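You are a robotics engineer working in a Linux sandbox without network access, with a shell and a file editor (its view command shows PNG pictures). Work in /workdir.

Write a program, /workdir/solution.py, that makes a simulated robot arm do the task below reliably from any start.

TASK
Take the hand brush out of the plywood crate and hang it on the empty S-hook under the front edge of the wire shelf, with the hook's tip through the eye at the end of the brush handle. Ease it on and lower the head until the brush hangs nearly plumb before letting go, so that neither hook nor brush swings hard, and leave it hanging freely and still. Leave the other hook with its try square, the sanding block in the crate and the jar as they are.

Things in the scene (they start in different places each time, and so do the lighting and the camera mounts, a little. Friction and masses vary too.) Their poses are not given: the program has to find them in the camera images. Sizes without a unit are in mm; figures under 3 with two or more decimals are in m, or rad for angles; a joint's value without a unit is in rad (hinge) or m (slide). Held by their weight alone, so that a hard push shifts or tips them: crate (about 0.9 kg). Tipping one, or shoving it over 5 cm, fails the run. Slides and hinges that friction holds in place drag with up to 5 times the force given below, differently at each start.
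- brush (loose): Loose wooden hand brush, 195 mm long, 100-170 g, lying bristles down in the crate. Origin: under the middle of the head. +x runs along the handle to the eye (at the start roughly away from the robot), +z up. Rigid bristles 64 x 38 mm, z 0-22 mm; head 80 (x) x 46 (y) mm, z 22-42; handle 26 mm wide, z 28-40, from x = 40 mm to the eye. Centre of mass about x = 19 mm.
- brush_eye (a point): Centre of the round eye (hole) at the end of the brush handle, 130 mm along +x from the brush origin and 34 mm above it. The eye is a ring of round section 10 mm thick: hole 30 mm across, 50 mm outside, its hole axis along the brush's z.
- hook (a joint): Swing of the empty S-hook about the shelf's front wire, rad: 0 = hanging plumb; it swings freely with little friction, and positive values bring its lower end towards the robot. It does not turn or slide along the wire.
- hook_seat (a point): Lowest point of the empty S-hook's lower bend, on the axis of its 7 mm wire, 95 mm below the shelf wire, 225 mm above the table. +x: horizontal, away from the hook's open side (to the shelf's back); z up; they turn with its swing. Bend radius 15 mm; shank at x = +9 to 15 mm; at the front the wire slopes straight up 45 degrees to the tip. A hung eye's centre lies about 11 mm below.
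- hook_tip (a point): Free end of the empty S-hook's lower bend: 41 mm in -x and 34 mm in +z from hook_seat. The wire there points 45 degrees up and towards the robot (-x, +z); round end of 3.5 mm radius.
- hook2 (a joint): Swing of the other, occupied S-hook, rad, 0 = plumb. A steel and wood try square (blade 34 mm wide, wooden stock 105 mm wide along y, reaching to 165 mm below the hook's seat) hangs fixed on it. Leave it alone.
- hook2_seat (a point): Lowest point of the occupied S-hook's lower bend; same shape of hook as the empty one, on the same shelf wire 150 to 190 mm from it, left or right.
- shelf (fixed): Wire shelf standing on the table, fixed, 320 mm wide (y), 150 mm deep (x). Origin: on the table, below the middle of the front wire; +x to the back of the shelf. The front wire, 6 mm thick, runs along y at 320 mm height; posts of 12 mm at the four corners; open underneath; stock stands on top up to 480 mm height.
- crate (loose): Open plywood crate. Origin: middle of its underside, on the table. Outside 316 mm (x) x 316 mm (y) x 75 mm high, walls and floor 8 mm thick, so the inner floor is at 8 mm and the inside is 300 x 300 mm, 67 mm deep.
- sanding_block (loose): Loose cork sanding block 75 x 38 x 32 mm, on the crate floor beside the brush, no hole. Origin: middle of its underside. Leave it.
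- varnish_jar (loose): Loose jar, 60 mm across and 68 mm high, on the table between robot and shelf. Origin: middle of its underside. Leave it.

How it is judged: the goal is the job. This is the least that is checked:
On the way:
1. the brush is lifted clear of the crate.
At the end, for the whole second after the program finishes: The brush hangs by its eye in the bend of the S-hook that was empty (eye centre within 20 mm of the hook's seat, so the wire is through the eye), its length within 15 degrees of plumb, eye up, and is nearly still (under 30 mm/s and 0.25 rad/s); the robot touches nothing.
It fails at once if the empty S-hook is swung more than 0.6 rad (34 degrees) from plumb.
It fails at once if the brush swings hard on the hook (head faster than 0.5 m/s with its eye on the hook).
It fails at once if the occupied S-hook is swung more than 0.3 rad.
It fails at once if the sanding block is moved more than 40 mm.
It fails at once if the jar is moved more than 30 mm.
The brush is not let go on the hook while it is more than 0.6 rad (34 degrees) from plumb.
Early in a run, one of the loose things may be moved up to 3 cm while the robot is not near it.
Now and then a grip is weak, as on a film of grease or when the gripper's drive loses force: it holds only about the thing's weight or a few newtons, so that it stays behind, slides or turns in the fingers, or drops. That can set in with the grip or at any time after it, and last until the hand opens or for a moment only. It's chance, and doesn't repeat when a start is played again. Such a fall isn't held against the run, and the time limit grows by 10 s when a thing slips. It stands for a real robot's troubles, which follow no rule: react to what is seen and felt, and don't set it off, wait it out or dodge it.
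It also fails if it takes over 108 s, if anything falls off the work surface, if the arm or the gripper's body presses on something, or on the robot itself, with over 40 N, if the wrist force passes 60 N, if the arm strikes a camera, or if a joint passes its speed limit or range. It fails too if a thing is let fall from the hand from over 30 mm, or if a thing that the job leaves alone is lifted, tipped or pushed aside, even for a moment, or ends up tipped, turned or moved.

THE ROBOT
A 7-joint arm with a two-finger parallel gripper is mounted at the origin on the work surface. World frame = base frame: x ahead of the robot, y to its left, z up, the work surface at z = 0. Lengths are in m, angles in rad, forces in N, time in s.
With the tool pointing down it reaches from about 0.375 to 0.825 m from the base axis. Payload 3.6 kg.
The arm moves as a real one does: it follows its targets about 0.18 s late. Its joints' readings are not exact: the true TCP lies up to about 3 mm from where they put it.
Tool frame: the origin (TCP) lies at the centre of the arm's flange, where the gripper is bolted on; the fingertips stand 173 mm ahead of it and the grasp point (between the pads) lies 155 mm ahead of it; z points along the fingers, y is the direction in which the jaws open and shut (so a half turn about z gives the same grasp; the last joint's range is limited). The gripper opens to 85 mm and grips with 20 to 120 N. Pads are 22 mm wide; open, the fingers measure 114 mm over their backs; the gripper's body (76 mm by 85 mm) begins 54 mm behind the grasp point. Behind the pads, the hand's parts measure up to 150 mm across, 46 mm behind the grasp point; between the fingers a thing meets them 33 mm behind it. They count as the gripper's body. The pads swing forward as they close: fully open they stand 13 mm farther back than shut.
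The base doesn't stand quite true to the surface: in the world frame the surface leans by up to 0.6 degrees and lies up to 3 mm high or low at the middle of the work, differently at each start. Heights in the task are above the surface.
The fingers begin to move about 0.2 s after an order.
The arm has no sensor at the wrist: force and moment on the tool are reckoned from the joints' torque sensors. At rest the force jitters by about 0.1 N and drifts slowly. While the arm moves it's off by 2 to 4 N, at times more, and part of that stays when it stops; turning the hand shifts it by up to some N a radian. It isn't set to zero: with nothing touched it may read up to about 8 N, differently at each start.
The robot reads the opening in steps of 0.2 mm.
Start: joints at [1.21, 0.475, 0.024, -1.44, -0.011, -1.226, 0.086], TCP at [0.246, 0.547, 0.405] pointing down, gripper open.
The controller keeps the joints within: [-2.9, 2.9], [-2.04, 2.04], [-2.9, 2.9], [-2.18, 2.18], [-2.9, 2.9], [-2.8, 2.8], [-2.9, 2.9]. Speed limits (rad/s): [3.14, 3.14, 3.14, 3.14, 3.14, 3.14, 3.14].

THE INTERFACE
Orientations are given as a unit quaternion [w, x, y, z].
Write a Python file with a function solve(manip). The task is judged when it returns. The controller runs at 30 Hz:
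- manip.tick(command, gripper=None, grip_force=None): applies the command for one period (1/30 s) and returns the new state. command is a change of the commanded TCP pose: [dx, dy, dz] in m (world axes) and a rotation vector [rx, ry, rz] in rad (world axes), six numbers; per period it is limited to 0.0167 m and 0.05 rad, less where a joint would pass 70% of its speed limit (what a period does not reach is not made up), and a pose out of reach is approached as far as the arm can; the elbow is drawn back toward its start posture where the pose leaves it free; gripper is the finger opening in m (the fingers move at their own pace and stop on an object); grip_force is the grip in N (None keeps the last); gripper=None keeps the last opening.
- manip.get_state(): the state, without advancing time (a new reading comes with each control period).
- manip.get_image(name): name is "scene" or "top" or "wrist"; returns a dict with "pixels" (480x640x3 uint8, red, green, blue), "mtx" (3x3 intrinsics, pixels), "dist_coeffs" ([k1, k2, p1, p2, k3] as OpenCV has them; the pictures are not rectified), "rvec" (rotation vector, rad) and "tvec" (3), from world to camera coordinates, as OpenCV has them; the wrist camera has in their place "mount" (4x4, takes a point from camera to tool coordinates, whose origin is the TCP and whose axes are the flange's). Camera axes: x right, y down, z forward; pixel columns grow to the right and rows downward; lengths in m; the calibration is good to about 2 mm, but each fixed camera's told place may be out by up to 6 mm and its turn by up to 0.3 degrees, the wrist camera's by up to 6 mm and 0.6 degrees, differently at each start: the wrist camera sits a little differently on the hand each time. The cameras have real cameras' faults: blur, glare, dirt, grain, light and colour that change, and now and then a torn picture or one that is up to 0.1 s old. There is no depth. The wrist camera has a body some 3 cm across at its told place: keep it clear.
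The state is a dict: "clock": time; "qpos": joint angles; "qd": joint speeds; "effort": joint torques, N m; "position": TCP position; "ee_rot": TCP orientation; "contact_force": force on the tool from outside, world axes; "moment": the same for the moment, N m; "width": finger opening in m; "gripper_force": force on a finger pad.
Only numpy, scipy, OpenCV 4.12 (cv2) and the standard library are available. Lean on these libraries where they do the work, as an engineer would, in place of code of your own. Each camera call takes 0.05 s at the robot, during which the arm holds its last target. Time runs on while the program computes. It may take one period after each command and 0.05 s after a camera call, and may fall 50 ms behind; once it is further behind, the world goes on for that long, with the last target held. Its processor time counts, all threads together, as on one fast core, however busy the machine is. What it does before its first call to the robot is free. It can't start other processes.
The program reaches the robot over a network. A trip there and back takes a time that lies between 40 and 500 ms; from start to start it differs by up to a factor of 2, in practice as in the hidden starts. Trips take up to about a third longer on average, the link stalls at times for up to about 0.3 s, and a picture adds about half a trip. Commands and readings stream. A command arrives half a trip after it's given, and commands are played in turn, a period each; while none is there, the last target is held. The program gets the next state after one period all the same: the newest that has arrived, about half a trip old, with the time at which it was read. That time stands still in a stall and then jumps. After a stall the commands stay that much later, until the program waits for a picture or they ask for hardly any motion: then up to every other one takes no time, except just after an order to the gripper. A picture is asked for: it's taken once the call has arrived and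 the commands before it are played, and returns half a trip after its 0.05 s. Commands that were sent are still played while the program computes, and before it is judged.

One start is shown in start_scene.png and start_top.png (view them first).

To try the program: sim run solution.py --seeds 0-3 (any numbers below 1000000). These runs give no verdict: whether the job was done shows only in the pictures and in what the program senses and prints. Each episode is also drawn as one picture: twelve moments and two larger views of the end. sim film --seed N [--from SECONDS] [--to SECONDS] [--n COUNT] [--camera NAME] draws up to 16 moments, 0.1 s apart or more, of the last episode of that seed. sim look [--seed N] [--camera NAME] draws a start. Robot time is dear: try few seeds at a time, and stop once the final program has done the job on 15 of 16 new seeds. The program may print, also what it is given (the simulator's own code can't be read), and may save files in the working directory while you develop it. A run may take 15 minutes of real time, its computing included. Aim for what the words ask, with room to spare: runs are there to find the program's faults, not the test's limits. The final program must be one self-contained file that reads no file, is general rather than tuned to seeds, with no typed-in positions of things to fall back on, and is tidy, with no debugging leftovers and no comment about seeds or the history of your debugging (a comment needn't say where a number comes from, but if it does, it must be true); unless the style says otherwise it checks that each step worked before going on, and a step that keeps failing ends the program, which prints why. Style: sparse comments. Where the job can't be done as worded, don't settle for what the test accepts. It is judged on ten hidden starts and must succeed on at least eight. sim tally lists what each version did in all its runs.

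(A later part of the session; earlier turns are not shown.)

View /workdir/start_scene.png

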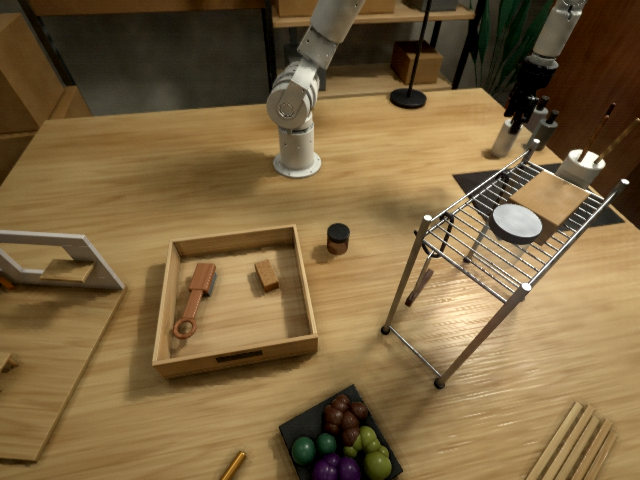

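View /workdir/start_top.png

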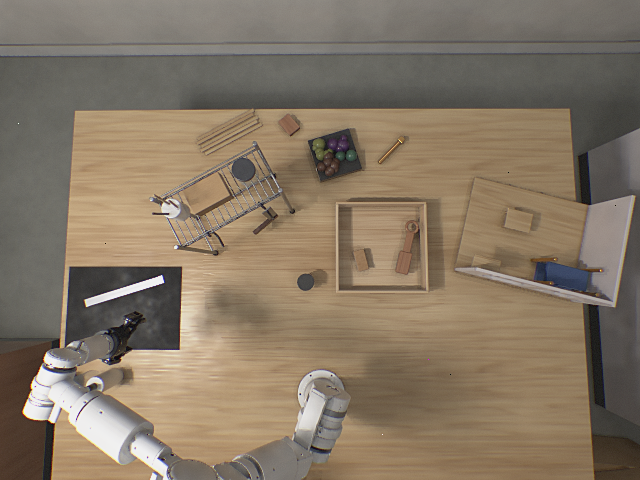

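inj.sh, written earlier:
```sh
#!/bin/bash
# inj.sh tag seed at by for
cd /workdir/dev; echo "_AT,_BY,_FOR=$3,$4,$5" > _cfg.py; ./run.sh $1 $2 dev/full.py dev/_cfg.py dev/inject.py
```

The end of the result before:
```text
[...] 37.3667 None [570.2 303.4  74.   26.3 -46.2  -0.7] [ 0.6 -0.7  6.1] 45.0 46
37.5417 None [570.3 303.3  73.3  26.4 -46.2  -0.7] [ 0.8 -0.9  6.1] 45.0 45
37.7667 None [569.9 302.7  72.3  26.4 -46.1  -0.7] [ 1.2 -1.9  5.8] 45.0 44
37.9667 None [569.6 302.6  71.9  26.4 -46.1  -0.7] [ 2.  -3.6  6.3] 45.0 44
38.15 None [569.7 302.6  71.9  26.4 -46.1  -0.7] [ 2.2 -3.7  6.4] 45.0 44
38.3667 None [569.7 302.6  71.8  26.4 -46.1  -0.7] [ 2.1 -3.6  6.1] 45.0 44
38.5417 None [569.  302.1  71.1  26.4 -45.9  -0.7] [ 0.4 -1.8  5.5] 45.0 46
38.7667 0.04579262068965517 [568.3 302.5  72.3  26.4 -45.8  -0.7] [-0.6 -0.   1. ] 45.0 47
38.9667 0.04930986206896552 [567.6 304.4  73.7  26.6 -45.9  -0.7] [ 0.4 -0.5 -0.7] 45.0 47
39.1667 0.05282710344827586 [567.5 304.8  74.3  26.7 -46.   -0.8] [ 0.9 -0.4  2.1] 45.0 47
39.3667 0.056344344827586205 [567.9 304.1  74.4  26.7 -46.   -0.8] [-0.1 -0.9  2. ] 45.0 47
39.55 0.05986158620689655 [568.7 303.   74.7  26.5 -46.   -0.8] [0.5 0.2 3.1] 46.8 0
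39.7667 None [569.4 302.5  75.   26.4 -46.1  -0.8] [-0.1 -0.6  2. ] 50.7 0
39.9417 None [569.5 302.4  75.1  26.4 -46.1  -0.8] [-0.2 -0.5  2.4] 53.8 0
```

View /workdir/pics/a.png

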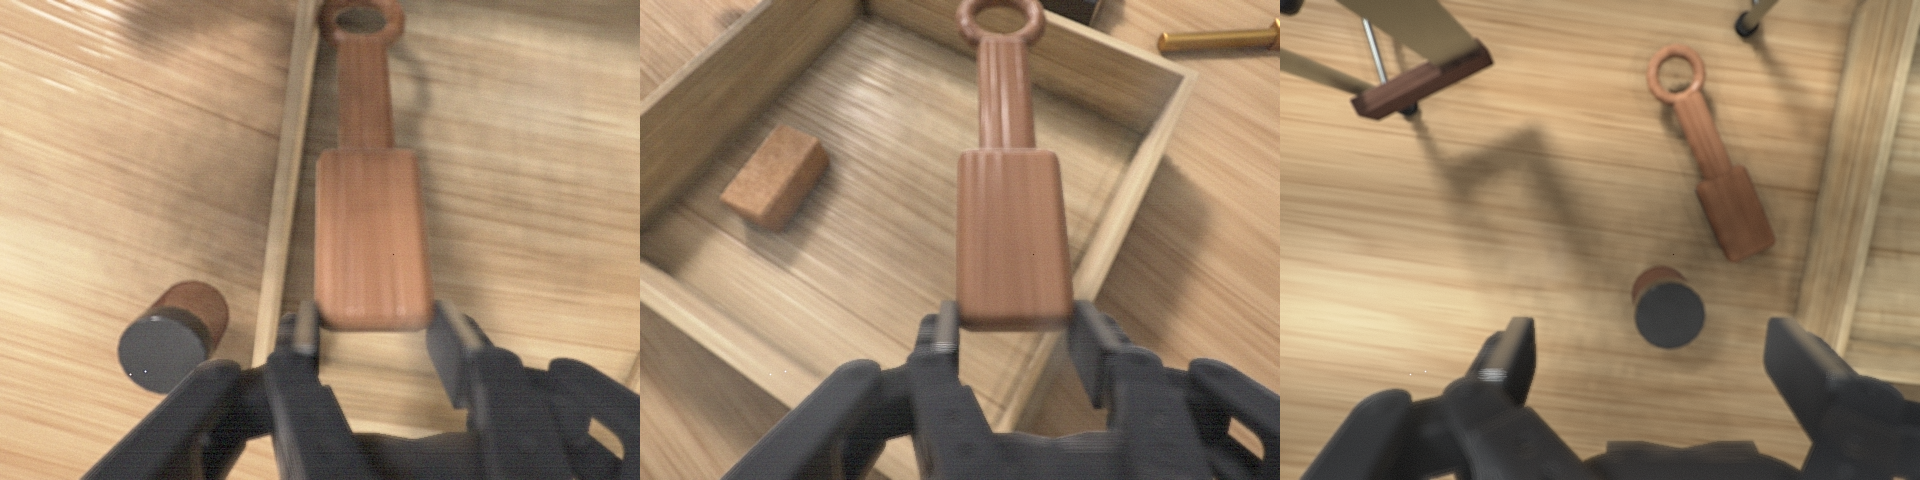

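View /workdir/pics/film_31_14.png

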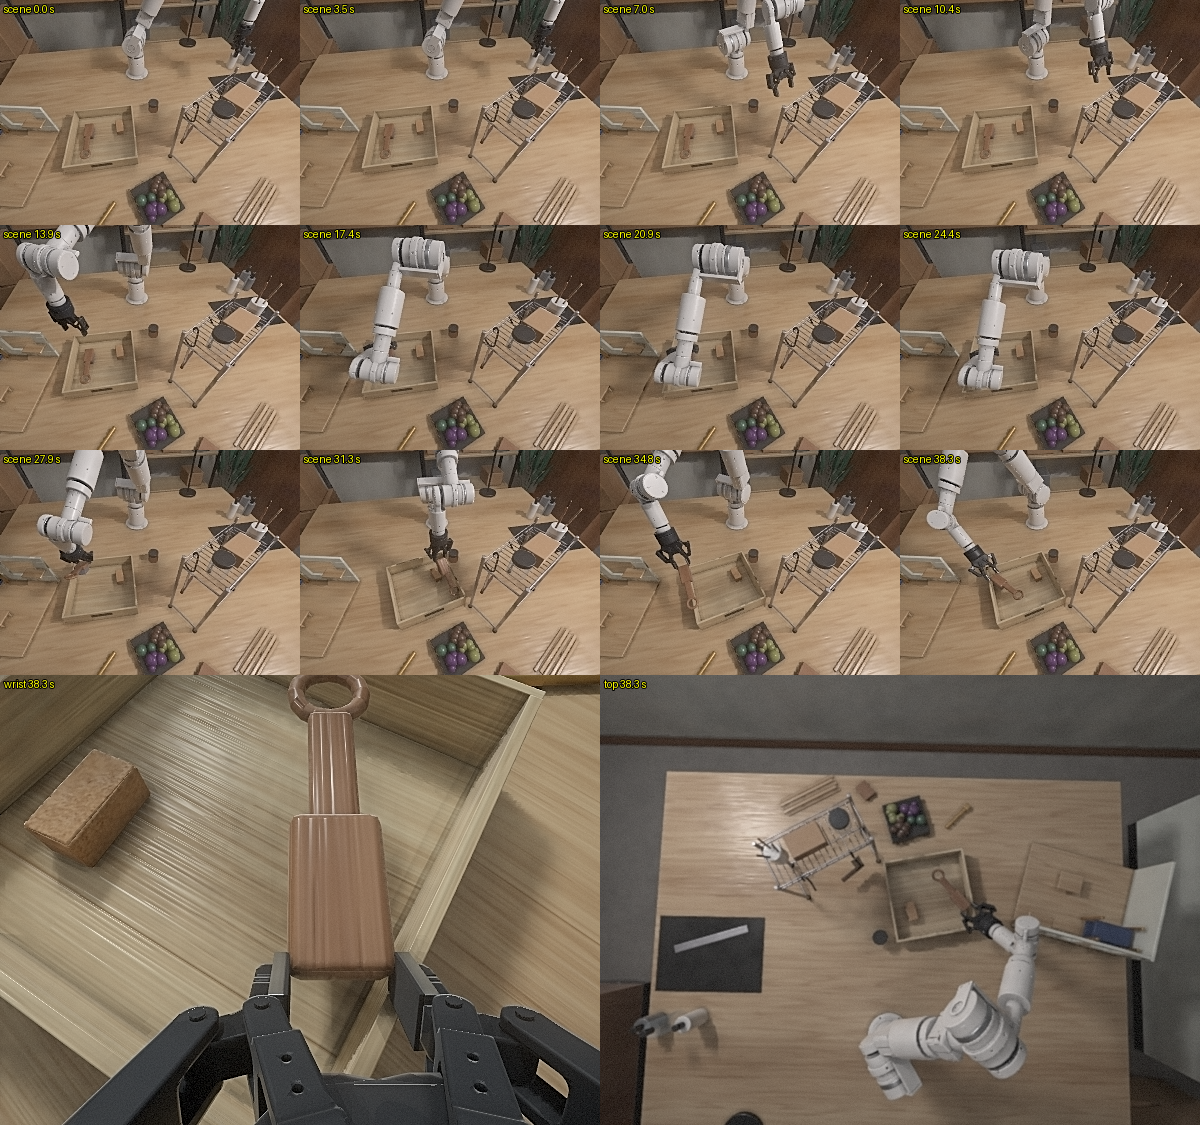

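```bash
cd /workdir/dev; python3 - <<'E'
from ed import ed
s=open('p3_job.py').read()
def rep(a,b,new):
    global s
    i=s.index(a);j=s.index(b,i);s=s[:i]+new+s[j:]
rep('    def carrying(','    def resting_place','''    def carrying(self, tool, held, goal):
        """Tool poses from the grasp to the goal, so high that a brush that swings down still clears crate and jar."""
        def upright_hand(point, yaw):
            return shift(*point[:2], CARRY_HEIGHT) @ yawed(yaw) @ DOWN @ inv(GRASP_POINT)

        here, there = (tool @ GRASP_POINT)[:3, 3], (goal @ GRASP_POINT)[:3, 3]
        y = np.clip(apply(inv(self.shelf), here)[1], -.2, .2)
        above = pose(-.03 * self.shelf[:3, 0] + (0, 0, CARRY_HEIGHT - there[2])) @ goal
        return [grounded(tool @ held, .1) @ inv(held), upright_hand(here, heading(tool)),
                upright_hand(apply(self.shelf, (-.225, y, 0)), heading(self.shelf) + y), above, goal]

''')
rep('    def locate(self)','    def track(self','''    def update_loose_things(self, brush, view):
        world, scene = self.world, self.arm.look("scene")
        crate, score = find_crate([scene], around(world.crate[:2, 3], .07))
        if score > .45:
            world.crate = crate
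        jar, jar_score = find_jar([scene], around(world.jar[:2, 3], .045))
        if jar_score > .62:
            world.jar = jar
        log("things", inv(crate) @ brush, score, jar, jar_score)
        if norm(world.crate[:2, 3] - view.tool[:2, 3]) < .2 and view.tool[2, 3] > .37:
            crate, quality = fit_pose(RIM, [view], world.crate, (.005, .005, .002, .005, .005, .015), last_row=380)
            if quality > .35:
                world.crate = shift(*crate[:2, 3]) @ yawed(heading(crate))
            block, quality = find_block(view, world.crate, brush)
            log("block", inv(crate) @ block, quality)
            if quality > .35 and (world.block is None or norm(block[:2, 3] - world.block[:2, 3]) < .06):
                world.block = block
        world.update()

    def locate(self):
        brush = None
        if not self.fallen:
            brush, view = self.find_upright_brush()
        if brush is None:
            brush, view = self.find_fallen_brush()
        self.fallen = brush is None
        if brush is None:
            views = [self.arm.look("scene"), self.arm.look("top")]
            guess, _ = max((spot_brush([v], lying) for v in views for lying in LIES[:4]), key=lambda g: g[1])
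            self.near = apply(guess, MIDDLE)
            raise Retry("cannot make out the brush")
        self.update_loose_things(brush, view)
        self.near = apply(brush, MIDDLE)
        return brush

''')
rep('        self.held = self.held_square = held\n        tight','    def put_down','''        tight = self.world.room(arm.state["qpos"], [tool], hand_balls(opening))[0].min() < .008 or width < .02
        arm.move(tool, speed=.015 if tight else .06)
        arm.wait(.2)
        for _ in range(3):
            self.held = self.held_square = held
            arm.close()
            if abs(arm.state["width"] - width + .0015) > .004:
                break
            if arm.firm():
                arm.move(shift(z=.013) @ tool, speed=.06, ease=.4)
                arm.wait(.4)
                change = self.track(arm.look("wrist"), fresh=True) if in_sight else 0
                if arm.state["width"] < width - .0055:
                    break
                if arm.firm() and change is not None and change < .007:
                    arm.holding = True
                    return
                arm.move(tool, speed=.04, ease=.4)
            self.say("the grip is weak; gripping again")
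            arm.open(width + .01)
        arm.open(opening)
        arm.move(approach, speed=.15)
        raise Retry("the grip on the brush did not hold")

''')
rep('                arm.wait(.6)\n                log("seat"','        self.track(arm.look_at_rest())\n        return norm','''                felt = []
                for k in range(45):
                    arm.step(shift(z=.0006 * (k < 6)) @ arm.target)
                    felt.append(arm.state["contact_force"][2] - free)
                log("seat", len(forces), self.crown() * 1e3, np.array(felt[::5]))
                if np.percentile(felt, 80) > 3.2:
                    return True
''')
rep('    def withdraw(self)','    def confirm','''    def withdraw(self):
        """Backs away from the hanging brush. Returns whether there is time to look at it."""
        def hand(x, z, dip):
            return hook @ shift(x, 0, z) @ raised((90 - dip) * DEG) @ DOWN @ inv(GRASP_POINT)

        arm = self.arm
        hook = pose(self.world.hook[:3, 3]) @ yawed(heading(arm.target))
        if (inv(hook) @ arm.target @ GRASP_POINT)[0, 3] > -.095 and self.time_left() > 2:
            arm.move(hand(-.095, -.135, 71), speed=.07, turn=.35)
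        if self.time_left() < 5:
            return False
        arm.move(hand(-.15, -.07, 79), hand(-.13, .03, 70), self.world.shelf_view(0), speed=.2)
        return True

''')
open('p3_job.py','w').write(s)
ed('p3_job.py','SEATED = .0075\n','SEATED = .0075\nCARRY_HEIGHT = .275\nDEADLINE = 106\n',
'''    def travel(self''','''    def time_left(self):
        # Past the plain limit, the run can only be going on in the time added for a slip.
        clock = self.arm.state["clock"]
        return DEADLINE + 10 * (clock > DEADLINE + 2) - clock

    def travel(self''',
'if seen and arm.state["clock"] > 104:','if seen and self.time_left() < 1.5:',
'''        self.withdraw()
        self.confirm()''','''        if self.withdraw():
            self.confirm()
        else:
            self.say("no time is left to check that the brush hangs still")''',
'''            self.track(arm.look_at_rest())
            self.put_down()''','''            view = arm.look_at_rest()
            self.track(view)
            self.update_loose_things(view.tool @ self.held, view)
            self.put_down()''',
'speed=.25, check','speed=.3, check')
ed('p2_arm.py','''    def firm(self):''','''    def wait_for(self, condition, seconds=2.5):
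        for _ in range(round(seconds / DT)):
            if condition(self.state):
                return
            self.step(self.target)

    def close(self):
        self.grip(0, GRIP_FORCE)
        self.wait_for(lambda state: self.firm() or state["width"] < .005, 1.8)
        self.wait(.1)

    def open(self, opening):
        self.grip(opening)
        self.wait_for(lambda state: state["width"] > opening - .004)

    def firm(self):''')
E
cat p1_vision.py p2_arm.py p3_job.py log.py > full.py
F='grep -v -e ^....end -e ^....table -e ^....things -e ^....block -e ^1.run'
./inj.sh d 14 4.8 .0015 .25 | $F; ./inj.sh d 17 4.6 .008 .4 | $F;  ./inj.sh d 18 10.5 .0022 1 | $F
```

```text
seed 14: ran (72.97 s, 3.27 s of it while the program computed)
  peaks : {'wrist_N': 51.25, 'joint_speed': 0.35}
    hook [-1.3 80.1 227.0 11.2 0.6 0.2] 0.81 1.24 0.14
    upright [490.2 -318.8 7.5 -3.9 0.2 0.1] 0.74 0.91
    direct 0.92
     14.5 s: moving the brush to where it can be gripped for hanging
    near [489.0 -320.5 6.7 -4.2 -0.1 -0.0] 0.70
    track 22.45 [20.9 0.1 39.8 -0.0 0.6 2.0] 0.67 44.50 82.13 -1.63
    same 25.03 0.75 -1.66
    lay 0 [603.6 -272.7 44.5 -2.8 0.0 0.0] [473.8 -266.3 10.5 -2.8 0.0 0.0]
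    INJECT 25.0333
     26.3 s: the brush slipped out of the fingers
     28.1 s: the hand pressed on something
    fallen [497.9 -244.8 9.8 -11.6 -0.4 0.6] 0.65 0.86
    direct 12.33
    near [494.4 -246.5 7.6 -11.7 -0.3 0.5] 0.55
    wide 0.46 0.46 0.59
    track 44.12 [-31.8 -0.7 40.6 1.1 51.2 0.3] 0.46 44.50 81.30 -1.16
    same 50.35 0.61 -2.01
    same 55.96 0.59 -2.12
    seat 97 [1.1 -0.3 7.0] [3.6 5.7 8.9 8.0 8.1 9.9 8.6 8.0 8.3]
     71.3 s: the brush hangs still on the hook
seed 14 drawn, picture: /workdir/pics/film_34_14.png
seed 17: stopped at 118.01 s: out of time (118.01 s, 11.92 s of it while the program computed)
  peaks : {'wrist_N': 12.84, 'joint_speed': 0.4}
    hook [-1.8 77.6 229.3 9.8 0.7 0.7] 0.80 1.09 0.59
    upright [489.4 -147.4 6.5 -11.0 0.3 0.1] 0.80 0.90
    direct 19.57
    near [489.4 -146.2 9.7 -11.0 0.5 -0.0] 0.76
    track 22.23 [-22.5 -0.5 43.7 0.3 47.4 -0.7] 0.68 44.14 81.33 -1.31
    INJECT 24.0083
     24.8 s: the grip gave way
     25.5 s: the brush slipped out of the fingers
    fallen [526.5 -169.4 38.8 43.0 0.4 93.5] 0.38 0.55
     34.1 s: cannot make out the brush
    fallen [553.5 -146.7 30.4 45.5 -0.2 91.3] 0.53 0.80
    direct -17.34
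     43.1 s: moving the brush to where it can be gripped for hanging
    near [554.0 -147.4 28.0 45.3 -0.3 91.2] 0.39
    wide 0.41 0.41 0.69
    track 60.55 [63.8 1.8 33.3 -2.4 0.3 -90.5] 0.41 10.68 82.62 -0.80
    lay 0 [489.6 -212.9 48.2 -134.4 0.0 27.0] [591.5 -132.9 19.0 -132.4 -1.4 27.5]
    upright [509.9 -250.8 7.5 135.7 0.0 0.0] 0.18 0.34
    fallen [482.2 -172.9 36.5 -53.0 -11.5 89.6] 0.54 0.78
    direct -36.17
     77.6 s: moving the brush to where it can be gripped for hanging
    near [482.0 -175.9 33.8 -53.1 -11.5 89.4] 0.41
    wide 0.42 0.43 0.69
    track 94.13 [64.4 8.6 33.3 -3.1 0.2 -90.2] 0.42 10.86 78.65 -0.81
    lay 0 [489.4 -214.0 48.2 -134.5 -0.0 27.0] [586.7 -129.1 15.5 -131.8 -1.6 27.2]
    upright [507.8 -258.9 9.0 139.4 0.0 0.4] 0.27 0.43
    fallen [478.9 -173.6 29.6 -37.8 -0.5 90.1] 0.53 0.83
    direct -51.27
    111.0 s: the brush lies where the hand cannot get at it
    fallen [479.3 -173.2 29.0 -37.8 -1.1 90.5] 0.61 0.83
seed 17 drawn, picture: /workdir/pics/film_35_17.png
seed 18: ran (42.82 s, 0.88 s of it while the program computed)
  peaks : {'wrist_N': 17.24, 'joint_speed': 0.24}
    hook [-6.2 83.8 230.3 11.4 0.5 0.4] 0.77 1.18 0.10
    upright [484.3 -128.4 8.3 -10.2 0.1 -0.0] 0.79 0.90
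    direct 15.86
    near [483.5 -129.2 8.1 -10.3 0.1 -0.1] 0.66
    track 19.55 [-9.8 -0.6 41.5 0.5 41.4 -0.6] 0.62 44.32 81.37 -1.38
    same 24.32 0.70 -2.10
    INJECT 27.5917
    track 29.93 [-12.6 -0.2 44.2 2.0 41.3 0.1] 0.63 43.97 81.50 -2.14
    seat 24 [0.6 -1.7 16.6] [3.4 4.1 5.4 4.3 -2.3 -3.8 -3.7 -3.8 -3.8]
     41.3 s: the brush hangs still on the hook
seed 18 drawn, picture: /workdir/pics/film_36_18.png
```

```bash
cd /workdir; sim film --seed 17 --from 62 --to 70 --n 12 --camera scene; cd dev; cat >> v.py <<'E'
def tr(n,*R,k=3):
    d=rec(n);print(n)
    for i,(c,g,s) in enumerate(d['st']):
        if any(a<s['clock']<b for a,b in R) and (i%k==0 or g==0): print(s['clock'],g and round(g,3),sh(tool(s)@GRASP_POINT@DOWN),s['contact_force'].round(1),round(s['width']*1e3,1),round(s['gripper_force']))
    return [cv2.putText(i[1]['pixels'].copy(),'%.1f'%i[2]['clock'],(5,25),0,.8,(0,255,0),2) for i in d['im']]
E
python3 - <<'E'
from v import *
tr('d_14',(25.8,29.5),k=4);I=tr('d_17',(64.5,69),k=5);J=tr('d_18')
tile([I[3]]+I[9:11]+I[13:15]+I[16:21]+J[-6:-4],3,'a.png')
E
ls -t ../pics | head -3
```

View /workdir/pics/a.png

```text
picture: /workdir/pics/part_0_17.png
d_14
25.825 None [ 494.6 -267.7  140.5   -2.9    0.6    1.9] [-0.   1.7 -2. ] 45.9 0
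25.9667 None [ 494.7 -267.5  139.7   -2.9    0.5    1.9] [ 1.2  1.5 -0.4] 45.9 0
26.0917 None [ 495.1 -267.4  134.7   -2.9    0.4    1.9] [0.9 0.6 0.1] 37.7 0
26.2083 None [ 495.  -267.3  124.8   -2.9    0.5    1.9] [ 1.5  2.7 -0.5] 20.3 0
26.3667 0.085 [ 494.8 -267.1  107.1   -2.8    0.6    1.9] [ 1.3 -0.6  0.5] 0.2 0
26.5 None [ 494.7 -267.1   91.6   -2.8    0.6    2. ] [1.1 0.9 0.6] 0.0 0
26.625 None [ 494.6 -267.1   78.6   -2.9    0.7    2. ] [1.8 1.2 0.4] 0.0 0
26.7667 None [ 494.4 -267.8   69.7   -2.8    0.7    1.9] [ 0.1  2.8 19.2] -0.0 10
26.8917 None [ 494.6 -268.3   69.3   -2.7    0.8    1.7] [-10.3   7.1  46.6] 0.0 23
27.025 None [ 494.5 -269.3   69.3   -2.8    0.7    1.6] [-9.5  8.4 49.5] 0.0 25
27.15 None [ 494.4 -272.3   69.5   -2.9    0.5    1.4] [ 0.9  1.1 33.3] 14.2 17
27.3 None [ 489.7 -269.4   70.2   -4.5    1.2    2. ] [ 3.7  5.4 -3.6] 37.0 0
27.4333 None [ 492.4 -263.6   87.5   -5.8    1.2    1.9] [3.1 4.4 1.9] 56.8 0
27.5667 None [ 494.2 -265.2   90.1   -5.2    0.8    1.8] [-0.3  0.4  0.3] 75.6 0
27.7 None [ 496.3 -267.3   85.7   -3.6    0.4    1.8] [0.4 1.7 0.1] 84.9 0
27.825 None [ 495.  -268.7   84.1   -3.2    0.4    1.9] [-1.7  0.5  0. ] 85.1 0
27.9667 None [ 493.5 -270.3   83.1   -3.2    0.5    1.9] [-0.5  0.5  0.4] 85.1 0
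28.1 None [ 494.1 -268.8   82.7   -3.     0.6    1.9] [ 0.7  0.1 -0.4] 85.1 0
28.2333 None [ 494.3 -268.2   82.5   -3.     0.6    1.9] [0.8 0.6 0.3] 85.1 0
28.3583 None [ 494.5 -267.7   82.4   -2.9    0.6    1.9] [0.2 1.1 1. ] 85.1 0
28.4917 None [ 494.7 -267.3   82.3   -2.9    0.6    1.9] [0.7 1.6 0. ] 85.1 0
28.6333 None [ 494.8 -267.    82.3   -2.8    0.6    1.9] [0.9 1.3 0.7] 85.1 0
28.75 None [ 494.9 -266.9   82.3   -2.8    0.6    1.9] [1.1 1.  0.1] 85.1 0
28.9 None [ 493.8 -266.3   82.4   -3.     0.9    2. ] [2.1 0.9 0.5] 85.1 0
29.0 None [ 491.2 -266.    86.5   -3.9    1.2    2.1] [ 0.6 -0.6 -2.1] 85.1 0
29.1583 None [ 491.4 -266.4  111.6   -6.8    1.2    1.7] [ 2.4 -0.3 -1. ] 85.1 0
29.3 None [ 490.4 -266.1  146.1  -11.     1.3    1.3] [ 1.5  0.7 -0.9] 85.1 0
29.4167 None [ 489.3 -265.6  178.7  -15.1    1.3    1. ] [ 2.1  0.7 -0.8] 85.1 0
d_17
64.55 None [ 536.2 -165.3   51.8 -134.2    0.7  -63.7] [-1.3 -1.1 12.9] 10.7 84
64.7083 None [ 537.  -167.2   48.6 -134.4   -0.   -63. ] [ 2.3 -0.1 -0.1] 15.1 0
64.8833 None [ 537.5 -167.    48.3 -134.4   -0.   -62.9] [ 1.2 -1.9 -1.1] 26.2 0
65.0333 None [ 537.5 -166.5   48.2 -134.4   -0.1  -63. ] [ 0.4 -3.  -0.9] 26.7 0
65.2167 None [ 537.5 -166.3   48.  -134.4   -0.1  -63. ] [ 0.7 -2.4 -1.3] 26.7 0
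65.3833 None [ 537.7 -166.3   48.4 -134.4   -0.   -63.1] [ 0.8 -1.7 -2.3] 26.7 0
65.5333 None [ 542.1 -170.2   52.9 -134.3   -0.   -63.1] [ 1.6 -1.  -2.5] 26.7 0
65.7083 None [ 550.  -178.1   66.5 -134.3   -0.   -63.1] [-0.5 -1.6 -2.1] 26.7 0
65.8833 None [ 554.  -183.1   88.2 -134.3   -0.2  -63.4] [ 1.5 -1.9 -3.2] 26.7 0
66.0417 None [ 556.2 -184.7  118.  -134.4   -0.1  -63.1] [ 0.9 -1.4 -1.7] 26.7 1
66.2083 None [ 556.9 -185.   144.4 -134.4    0.   -63. ] [ 1.1 -0.4 -0.9] 26.7 2
66.375 None [ 556.8 -184.9  157.7 -134.3    0.   -63. ] [ 1.3 -1.5 -2.8] 26.7 2
66.525 None [ 556.7 -184.8  161.  -134.3    0.   -63. ] [ 3.3 -0.3 -0.6] 26.7 2
66.7167 None [ 556.1 -185.5  163.2 -133.9    0.5  -62.8] [ 2.1 -0.1 -0.8] 26.7 2
66.85 None [ 551.7 -186.5  164.1 -132.1    1.5  -62.1] [ 2.6 -2.  -2. ] 26.7 2
67.05 None [ 539.  -189.3  167.9 -126.3    5.   -59.7] [ 1.9 -1.3 -3. ] 26.7 2
67.2083 None [ 527.2 -192.   171.7 -119.8    8.3  -56.7] [ 1.9 -1.5 -3.1] 26.7 2
67.3583 None [ 516.9 -194.5  175.  -113.1   11.3  -53.3] [ 2.8 -1.7 -2.5] 26.7 2
67.55 None [ 505.9 -196.4  178.9 -104.1   14.8  -48.4] [ 0.8 -1.2 -3.1] 26.7 2
67.7083 None [ 498.5 -198.6  182.   -96.3   16.9  -44. ] [ 3.1 -2.1 -3. ] 26.7 1
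67.8833 None [ 492.4 -200.   185.5  -87.4   18.4  -38.6] [ 2.4 -2.7 -1.7] 26.7 1
68.0333 None [ 489.  -200.   188.7  -79.5   19.2  -33.8] [ 2.9 -1.4 -2.9] 26.7 1
68.2167 None [ 486.1 -199.8  193.2  -69.9   19.2  -28. ] [ 3.8 -0.3 -2.3] 26.7 0
68.375 None [ 485.1 -198.4  197.6  -61.5   18.5  -22.9] [ 2.8 -1.  -3.2] 26.7 0
68.55 None [ 485.2 -195.4  203.2  -52.6   16.9  -17.6] [ 3.6 -1.  -0.3] 26.7 0
68.7083 None [ 486.3 -192.   209.2  -44.7   14.7  -13.2] [ 4.7 -0.9 -0.9] 26.7 0
68.8833 None [ 488.6 -184.8  216.6  -36.2   11.8   -8.7] [ 3.9 -1.6 -3.1] 26.7 0
d_18
a.png
part_0_17.png
film_36_18.png
```

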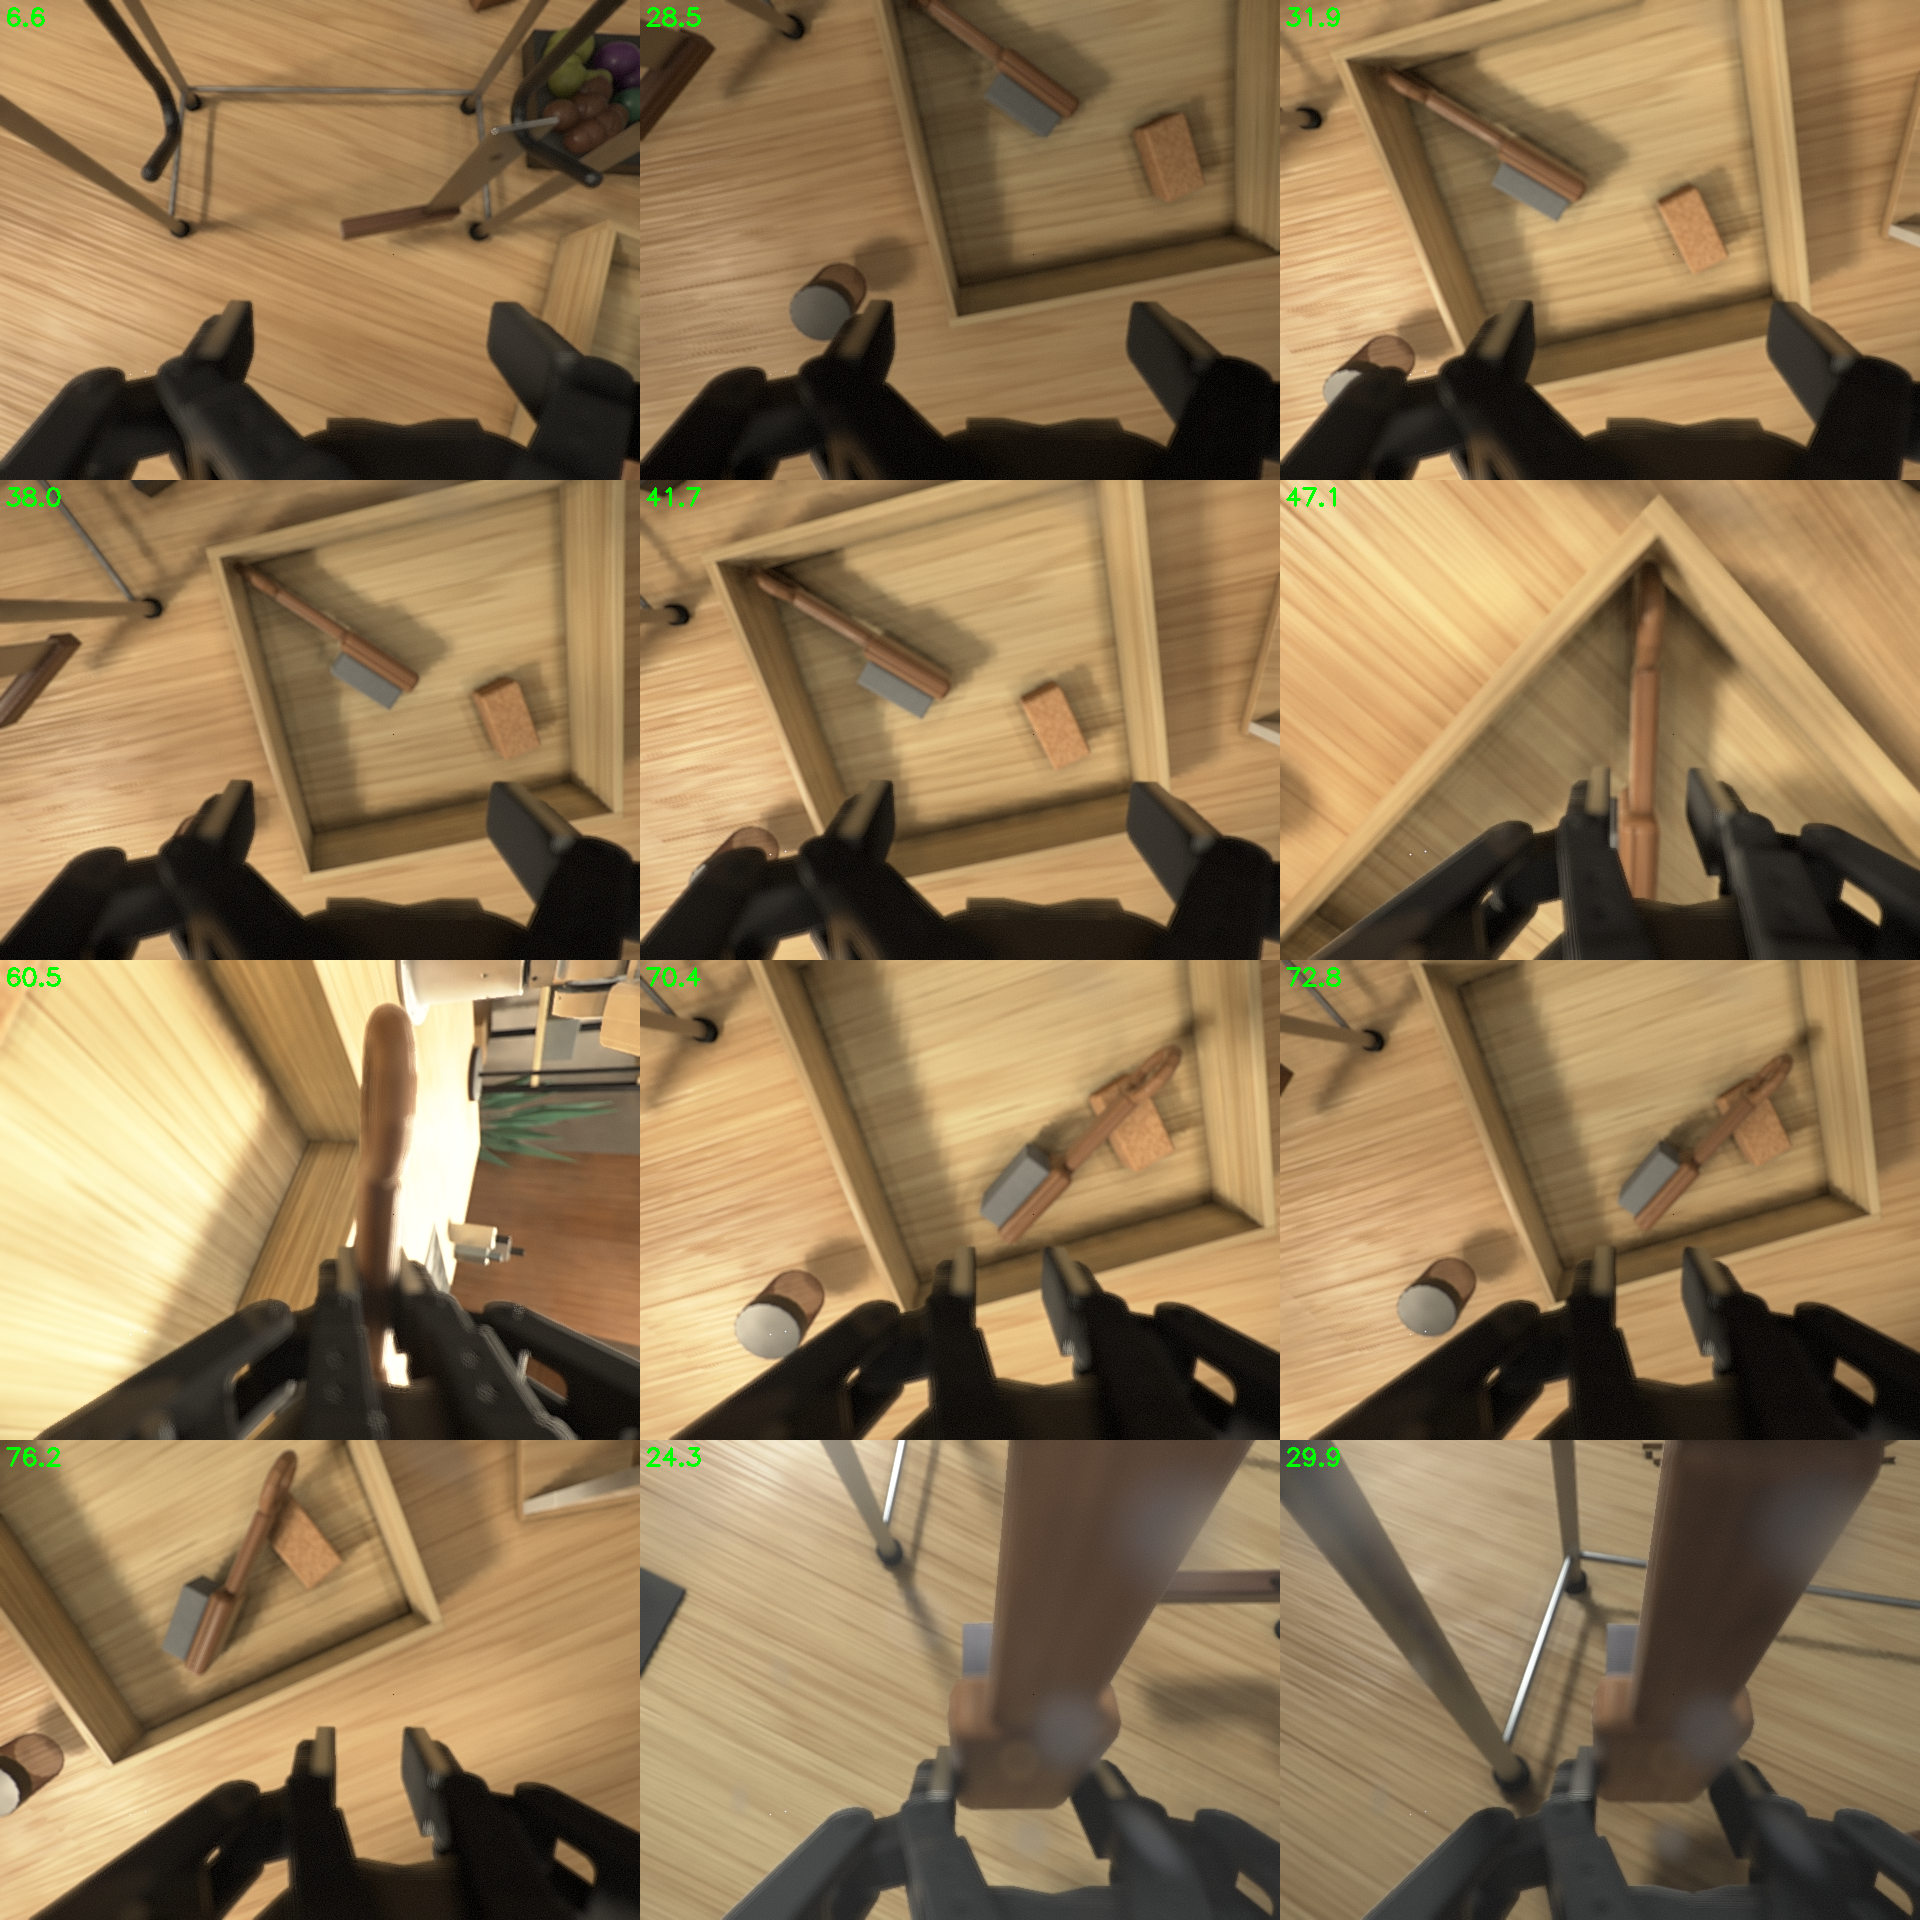

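```bash
cd /workdir/dev; python3 - <<'E'
from ed import ed
ed('p1_vision.py','PADS = Shape','''SQUARES = [Shape([box((.001, -.017, -.14), (.003, .017, .002), .0005), box((-.007, y, -.165), (.007, y + .105, -.14), .001)])
           for y in (-.017, -.088)]
PADS = Shape''',
'''def square_evidence(views, hook):
    """How much the place under a hook looks like the try square's dark stock."""''','''def square_evidence(view, hook):
    """How much the place under a hook looks like the try square: its dark stock and its outline."""''',
'''    return sum(np.percentile(sample(v.thin_dark(11 if v.tool is None else 35), v.project(apply(hook, stocks))),
                             25, axis=1).max() for v in views)''','''    dark = np.percentile(sample(view.thin_dark(35), view.project(apply(hook, stocks))), 10, axis=1).max()
    outline = max(fit_pose(shape, [view], hook, (.002, .002, .002, .01, .03, .1))[1] for shape in SQUARES)
    return dark, outline''')
ed('p2_arm.py','turn=.9, ease=.6, check=lambda: None):','''turn=1., ease=.6, watch_grip=False):
        """Moves smoothly through the goals. Returns False if it stopped because the watched grip changed."""
        width, firm = self.state["width"], self.firm()''',
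'''            check()
''','''            if watch_grip and (firm != self.firm() or abs(self.state["width"] - width) > .001):
                return False
        return True
''')
s=open('p3_job.py').read()
def rep(a,b,new):
    global s
    i=s.index(a);j=s.index(b,i);s=s[:i]+new+s[j:]
rep('''        width = arm.state["width"]

        def check''','        for _ in range(3):','''        if not arm.move(*world.carrying(arm.target, self.held, path[0]), watch_grip=True):
            raise Retry("the grip gave way")
''')
rep('    def thread(self','    def withdraw','''    def thread(self, path):
        arm, world, k = self.arm, self.world, 0
        for _ in range(4):
            arrived = arm.move(*path[k:], speed=.04, turn=.3, watch_grip=True)
            self.track(arm.look_at_rest())
            fresh, _ = world.hanging_path(self.held, -.02)
            offsets = [delta(T @ self.held @ pose(CROWN), arm.target @ self.held @ pose(CROWN)) for T in fresh]
            k = np.argmin([norm(d[:3]) for d in offsets])
            if norm(offsets[k][:3]) > .035 or norm(offsets[k][3:]) > 25 * DEG:
                break
            path = fresh
            if arrived and k >= 3:
                arm.move(shift(z=max(offsets[-1][2], 0)) @ path[-1], speed=.02, turn=.2, ease=.3)
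                if self.seat():
                    return arm.let_go(1)
                break
        k = np.argmin([norm(delta(T, arm.target)) for T in path])
        arm.move(*path[k::-1], speed=.04, turn=.3)
        raise Retry("the eye is not on the hook")

''')
rep('        guesses = [spot_brush(views, lying, around','        sigma = (.007','''        guess, _ = max((spot_brush(views, lying, around(self.near, .17)) for lying in LIES[:8]), key=lambda g: g[1])
        self.near = apply(guess, MIDDLE)
        self.travel(world.view_of(self.near, .38, -.08 if views[0].tool[1, 3] > self.near[1] else .08))
        views.append(arm.look_at_rest())
        guesses = [spot_brush(views[1:], lying, around(self.near, .09)) for lying in LIES]
''')
open('p3_job.py','w').write(s)
ed('p1_vision.py','(0, 80, -80, 180)','(0, 88, -88, 180)')
ed('p3_job.py','''        arm.move(path[-1] @ shift(z=-.03), shift(z=.1) @ path[-1] @ shift(z=-.03), speed=.2)''','''        away = path[-1] @ shift(z=-.075)
        arm.move(away, shift(z=.05) @ away, speed=.15, ease=.3)''',
'''        arm.move(above, shift(z=.012) @ path[0], speed=.12)
''','''        if not arm.move(above, shift(z=.012) @ path[0], speed=.08, watch_grip=True):
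            raise Retry("the grip gave way")
''',
'''        arm.move(*path, speed=.05)''','''        arm.move(*path, speed=.05, ease=.3)''',
'''        if fit[1] < .48:
''','''        if fit[1] < .45:
''','max(fit[1] - .06, .45)','max(fit[1] - .06, .44)')
E
cat p1_vision.py p2_arm.py p3_job.py log.py > full.py
cat > t10.py <<'E'
from v import *
for n in [f'a_{k}' for k in range(8)]+['b_8','b_9','b_10','b_11','c_12','c_13','c_14','c_15','c_16','d_17','d_18']:
    d=rec(n);V=views(d);m=calibrate_mount(V[2])[0];V=views(d,m)
    S=find_shelf(V[:2])[0];H=spot_hooks(V[3],S);H.sort(key=lambda h:norm(h[:3,3]-V[4].tool[:3,3]))
    h=fit_pose(HOOK,V[3:5],H[0],(.005,.005,.005,.01,.02,.1))[0]
    log(n,'empty',*square_evidence(V[3],H[0]),'full',*square_evidence(V[3],H[1]),'second',*square_evidence(V[4],h))
E
python3 t10.py
```

```text
a_0 empty 0.03 0.19 full 0.73 0.68 second 0.03 0.19
a_1 empty 0.11 0.18 full 0.64 0.59 second 0.04 0.17
a_2 empty 0.05 0.19 full 0.55 0.64 second 0.02 0.15
a_3 empty 0.04 0.18 full 0.55 0.67 second 0.03 0.20
a_4 empty 0.02 0.22 full 0.51 0.67 second 0.01 0.21
a_5 empty 0.05 0.20 full 0.96 0.61 second 0.03 0.20
a_6 empty 0.13 0.21 full 0.58 0.57 second 0.13 0.23
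a_7 empty 0.07 0.17 full 0.98 0.56 second 0.02 0.17
b_8 empty 0.03 0.26 full 1.11 0.59 second 0.03 0.19
b_9 empty 0.07 0.21 full 0.89 0.62 second 0.03 0.22
b_10 empty 0.04 0.19 full 0.61 0.56 second 0.01 0.17
b_11 empty 0.05 0.18 full 0.52 0.68 second 0.02 0.18
c_12 empty 0.03 0.20 full 0.61 0.60 second 0.04 0.17
c_13 empty 0.04 0.20 full 0.71 0.65 second 0.02 0.18
c_14 empty 0.04 0.26 full 0.72 0.64 second 0.04 0.18
c_15 empty 0.02 0.17 full 0.90 0.58 second 0.01 0.19
c_16 empty 0.01 0.19 full 0.70 0.60 second 0.03 0.20
d_17 empty 0.11 0.22 full 0.50 0.62 second 0.13 0.21
d_18 empty 0.02 0.16 full 0.61 0.62 second 0.03 0.15
```

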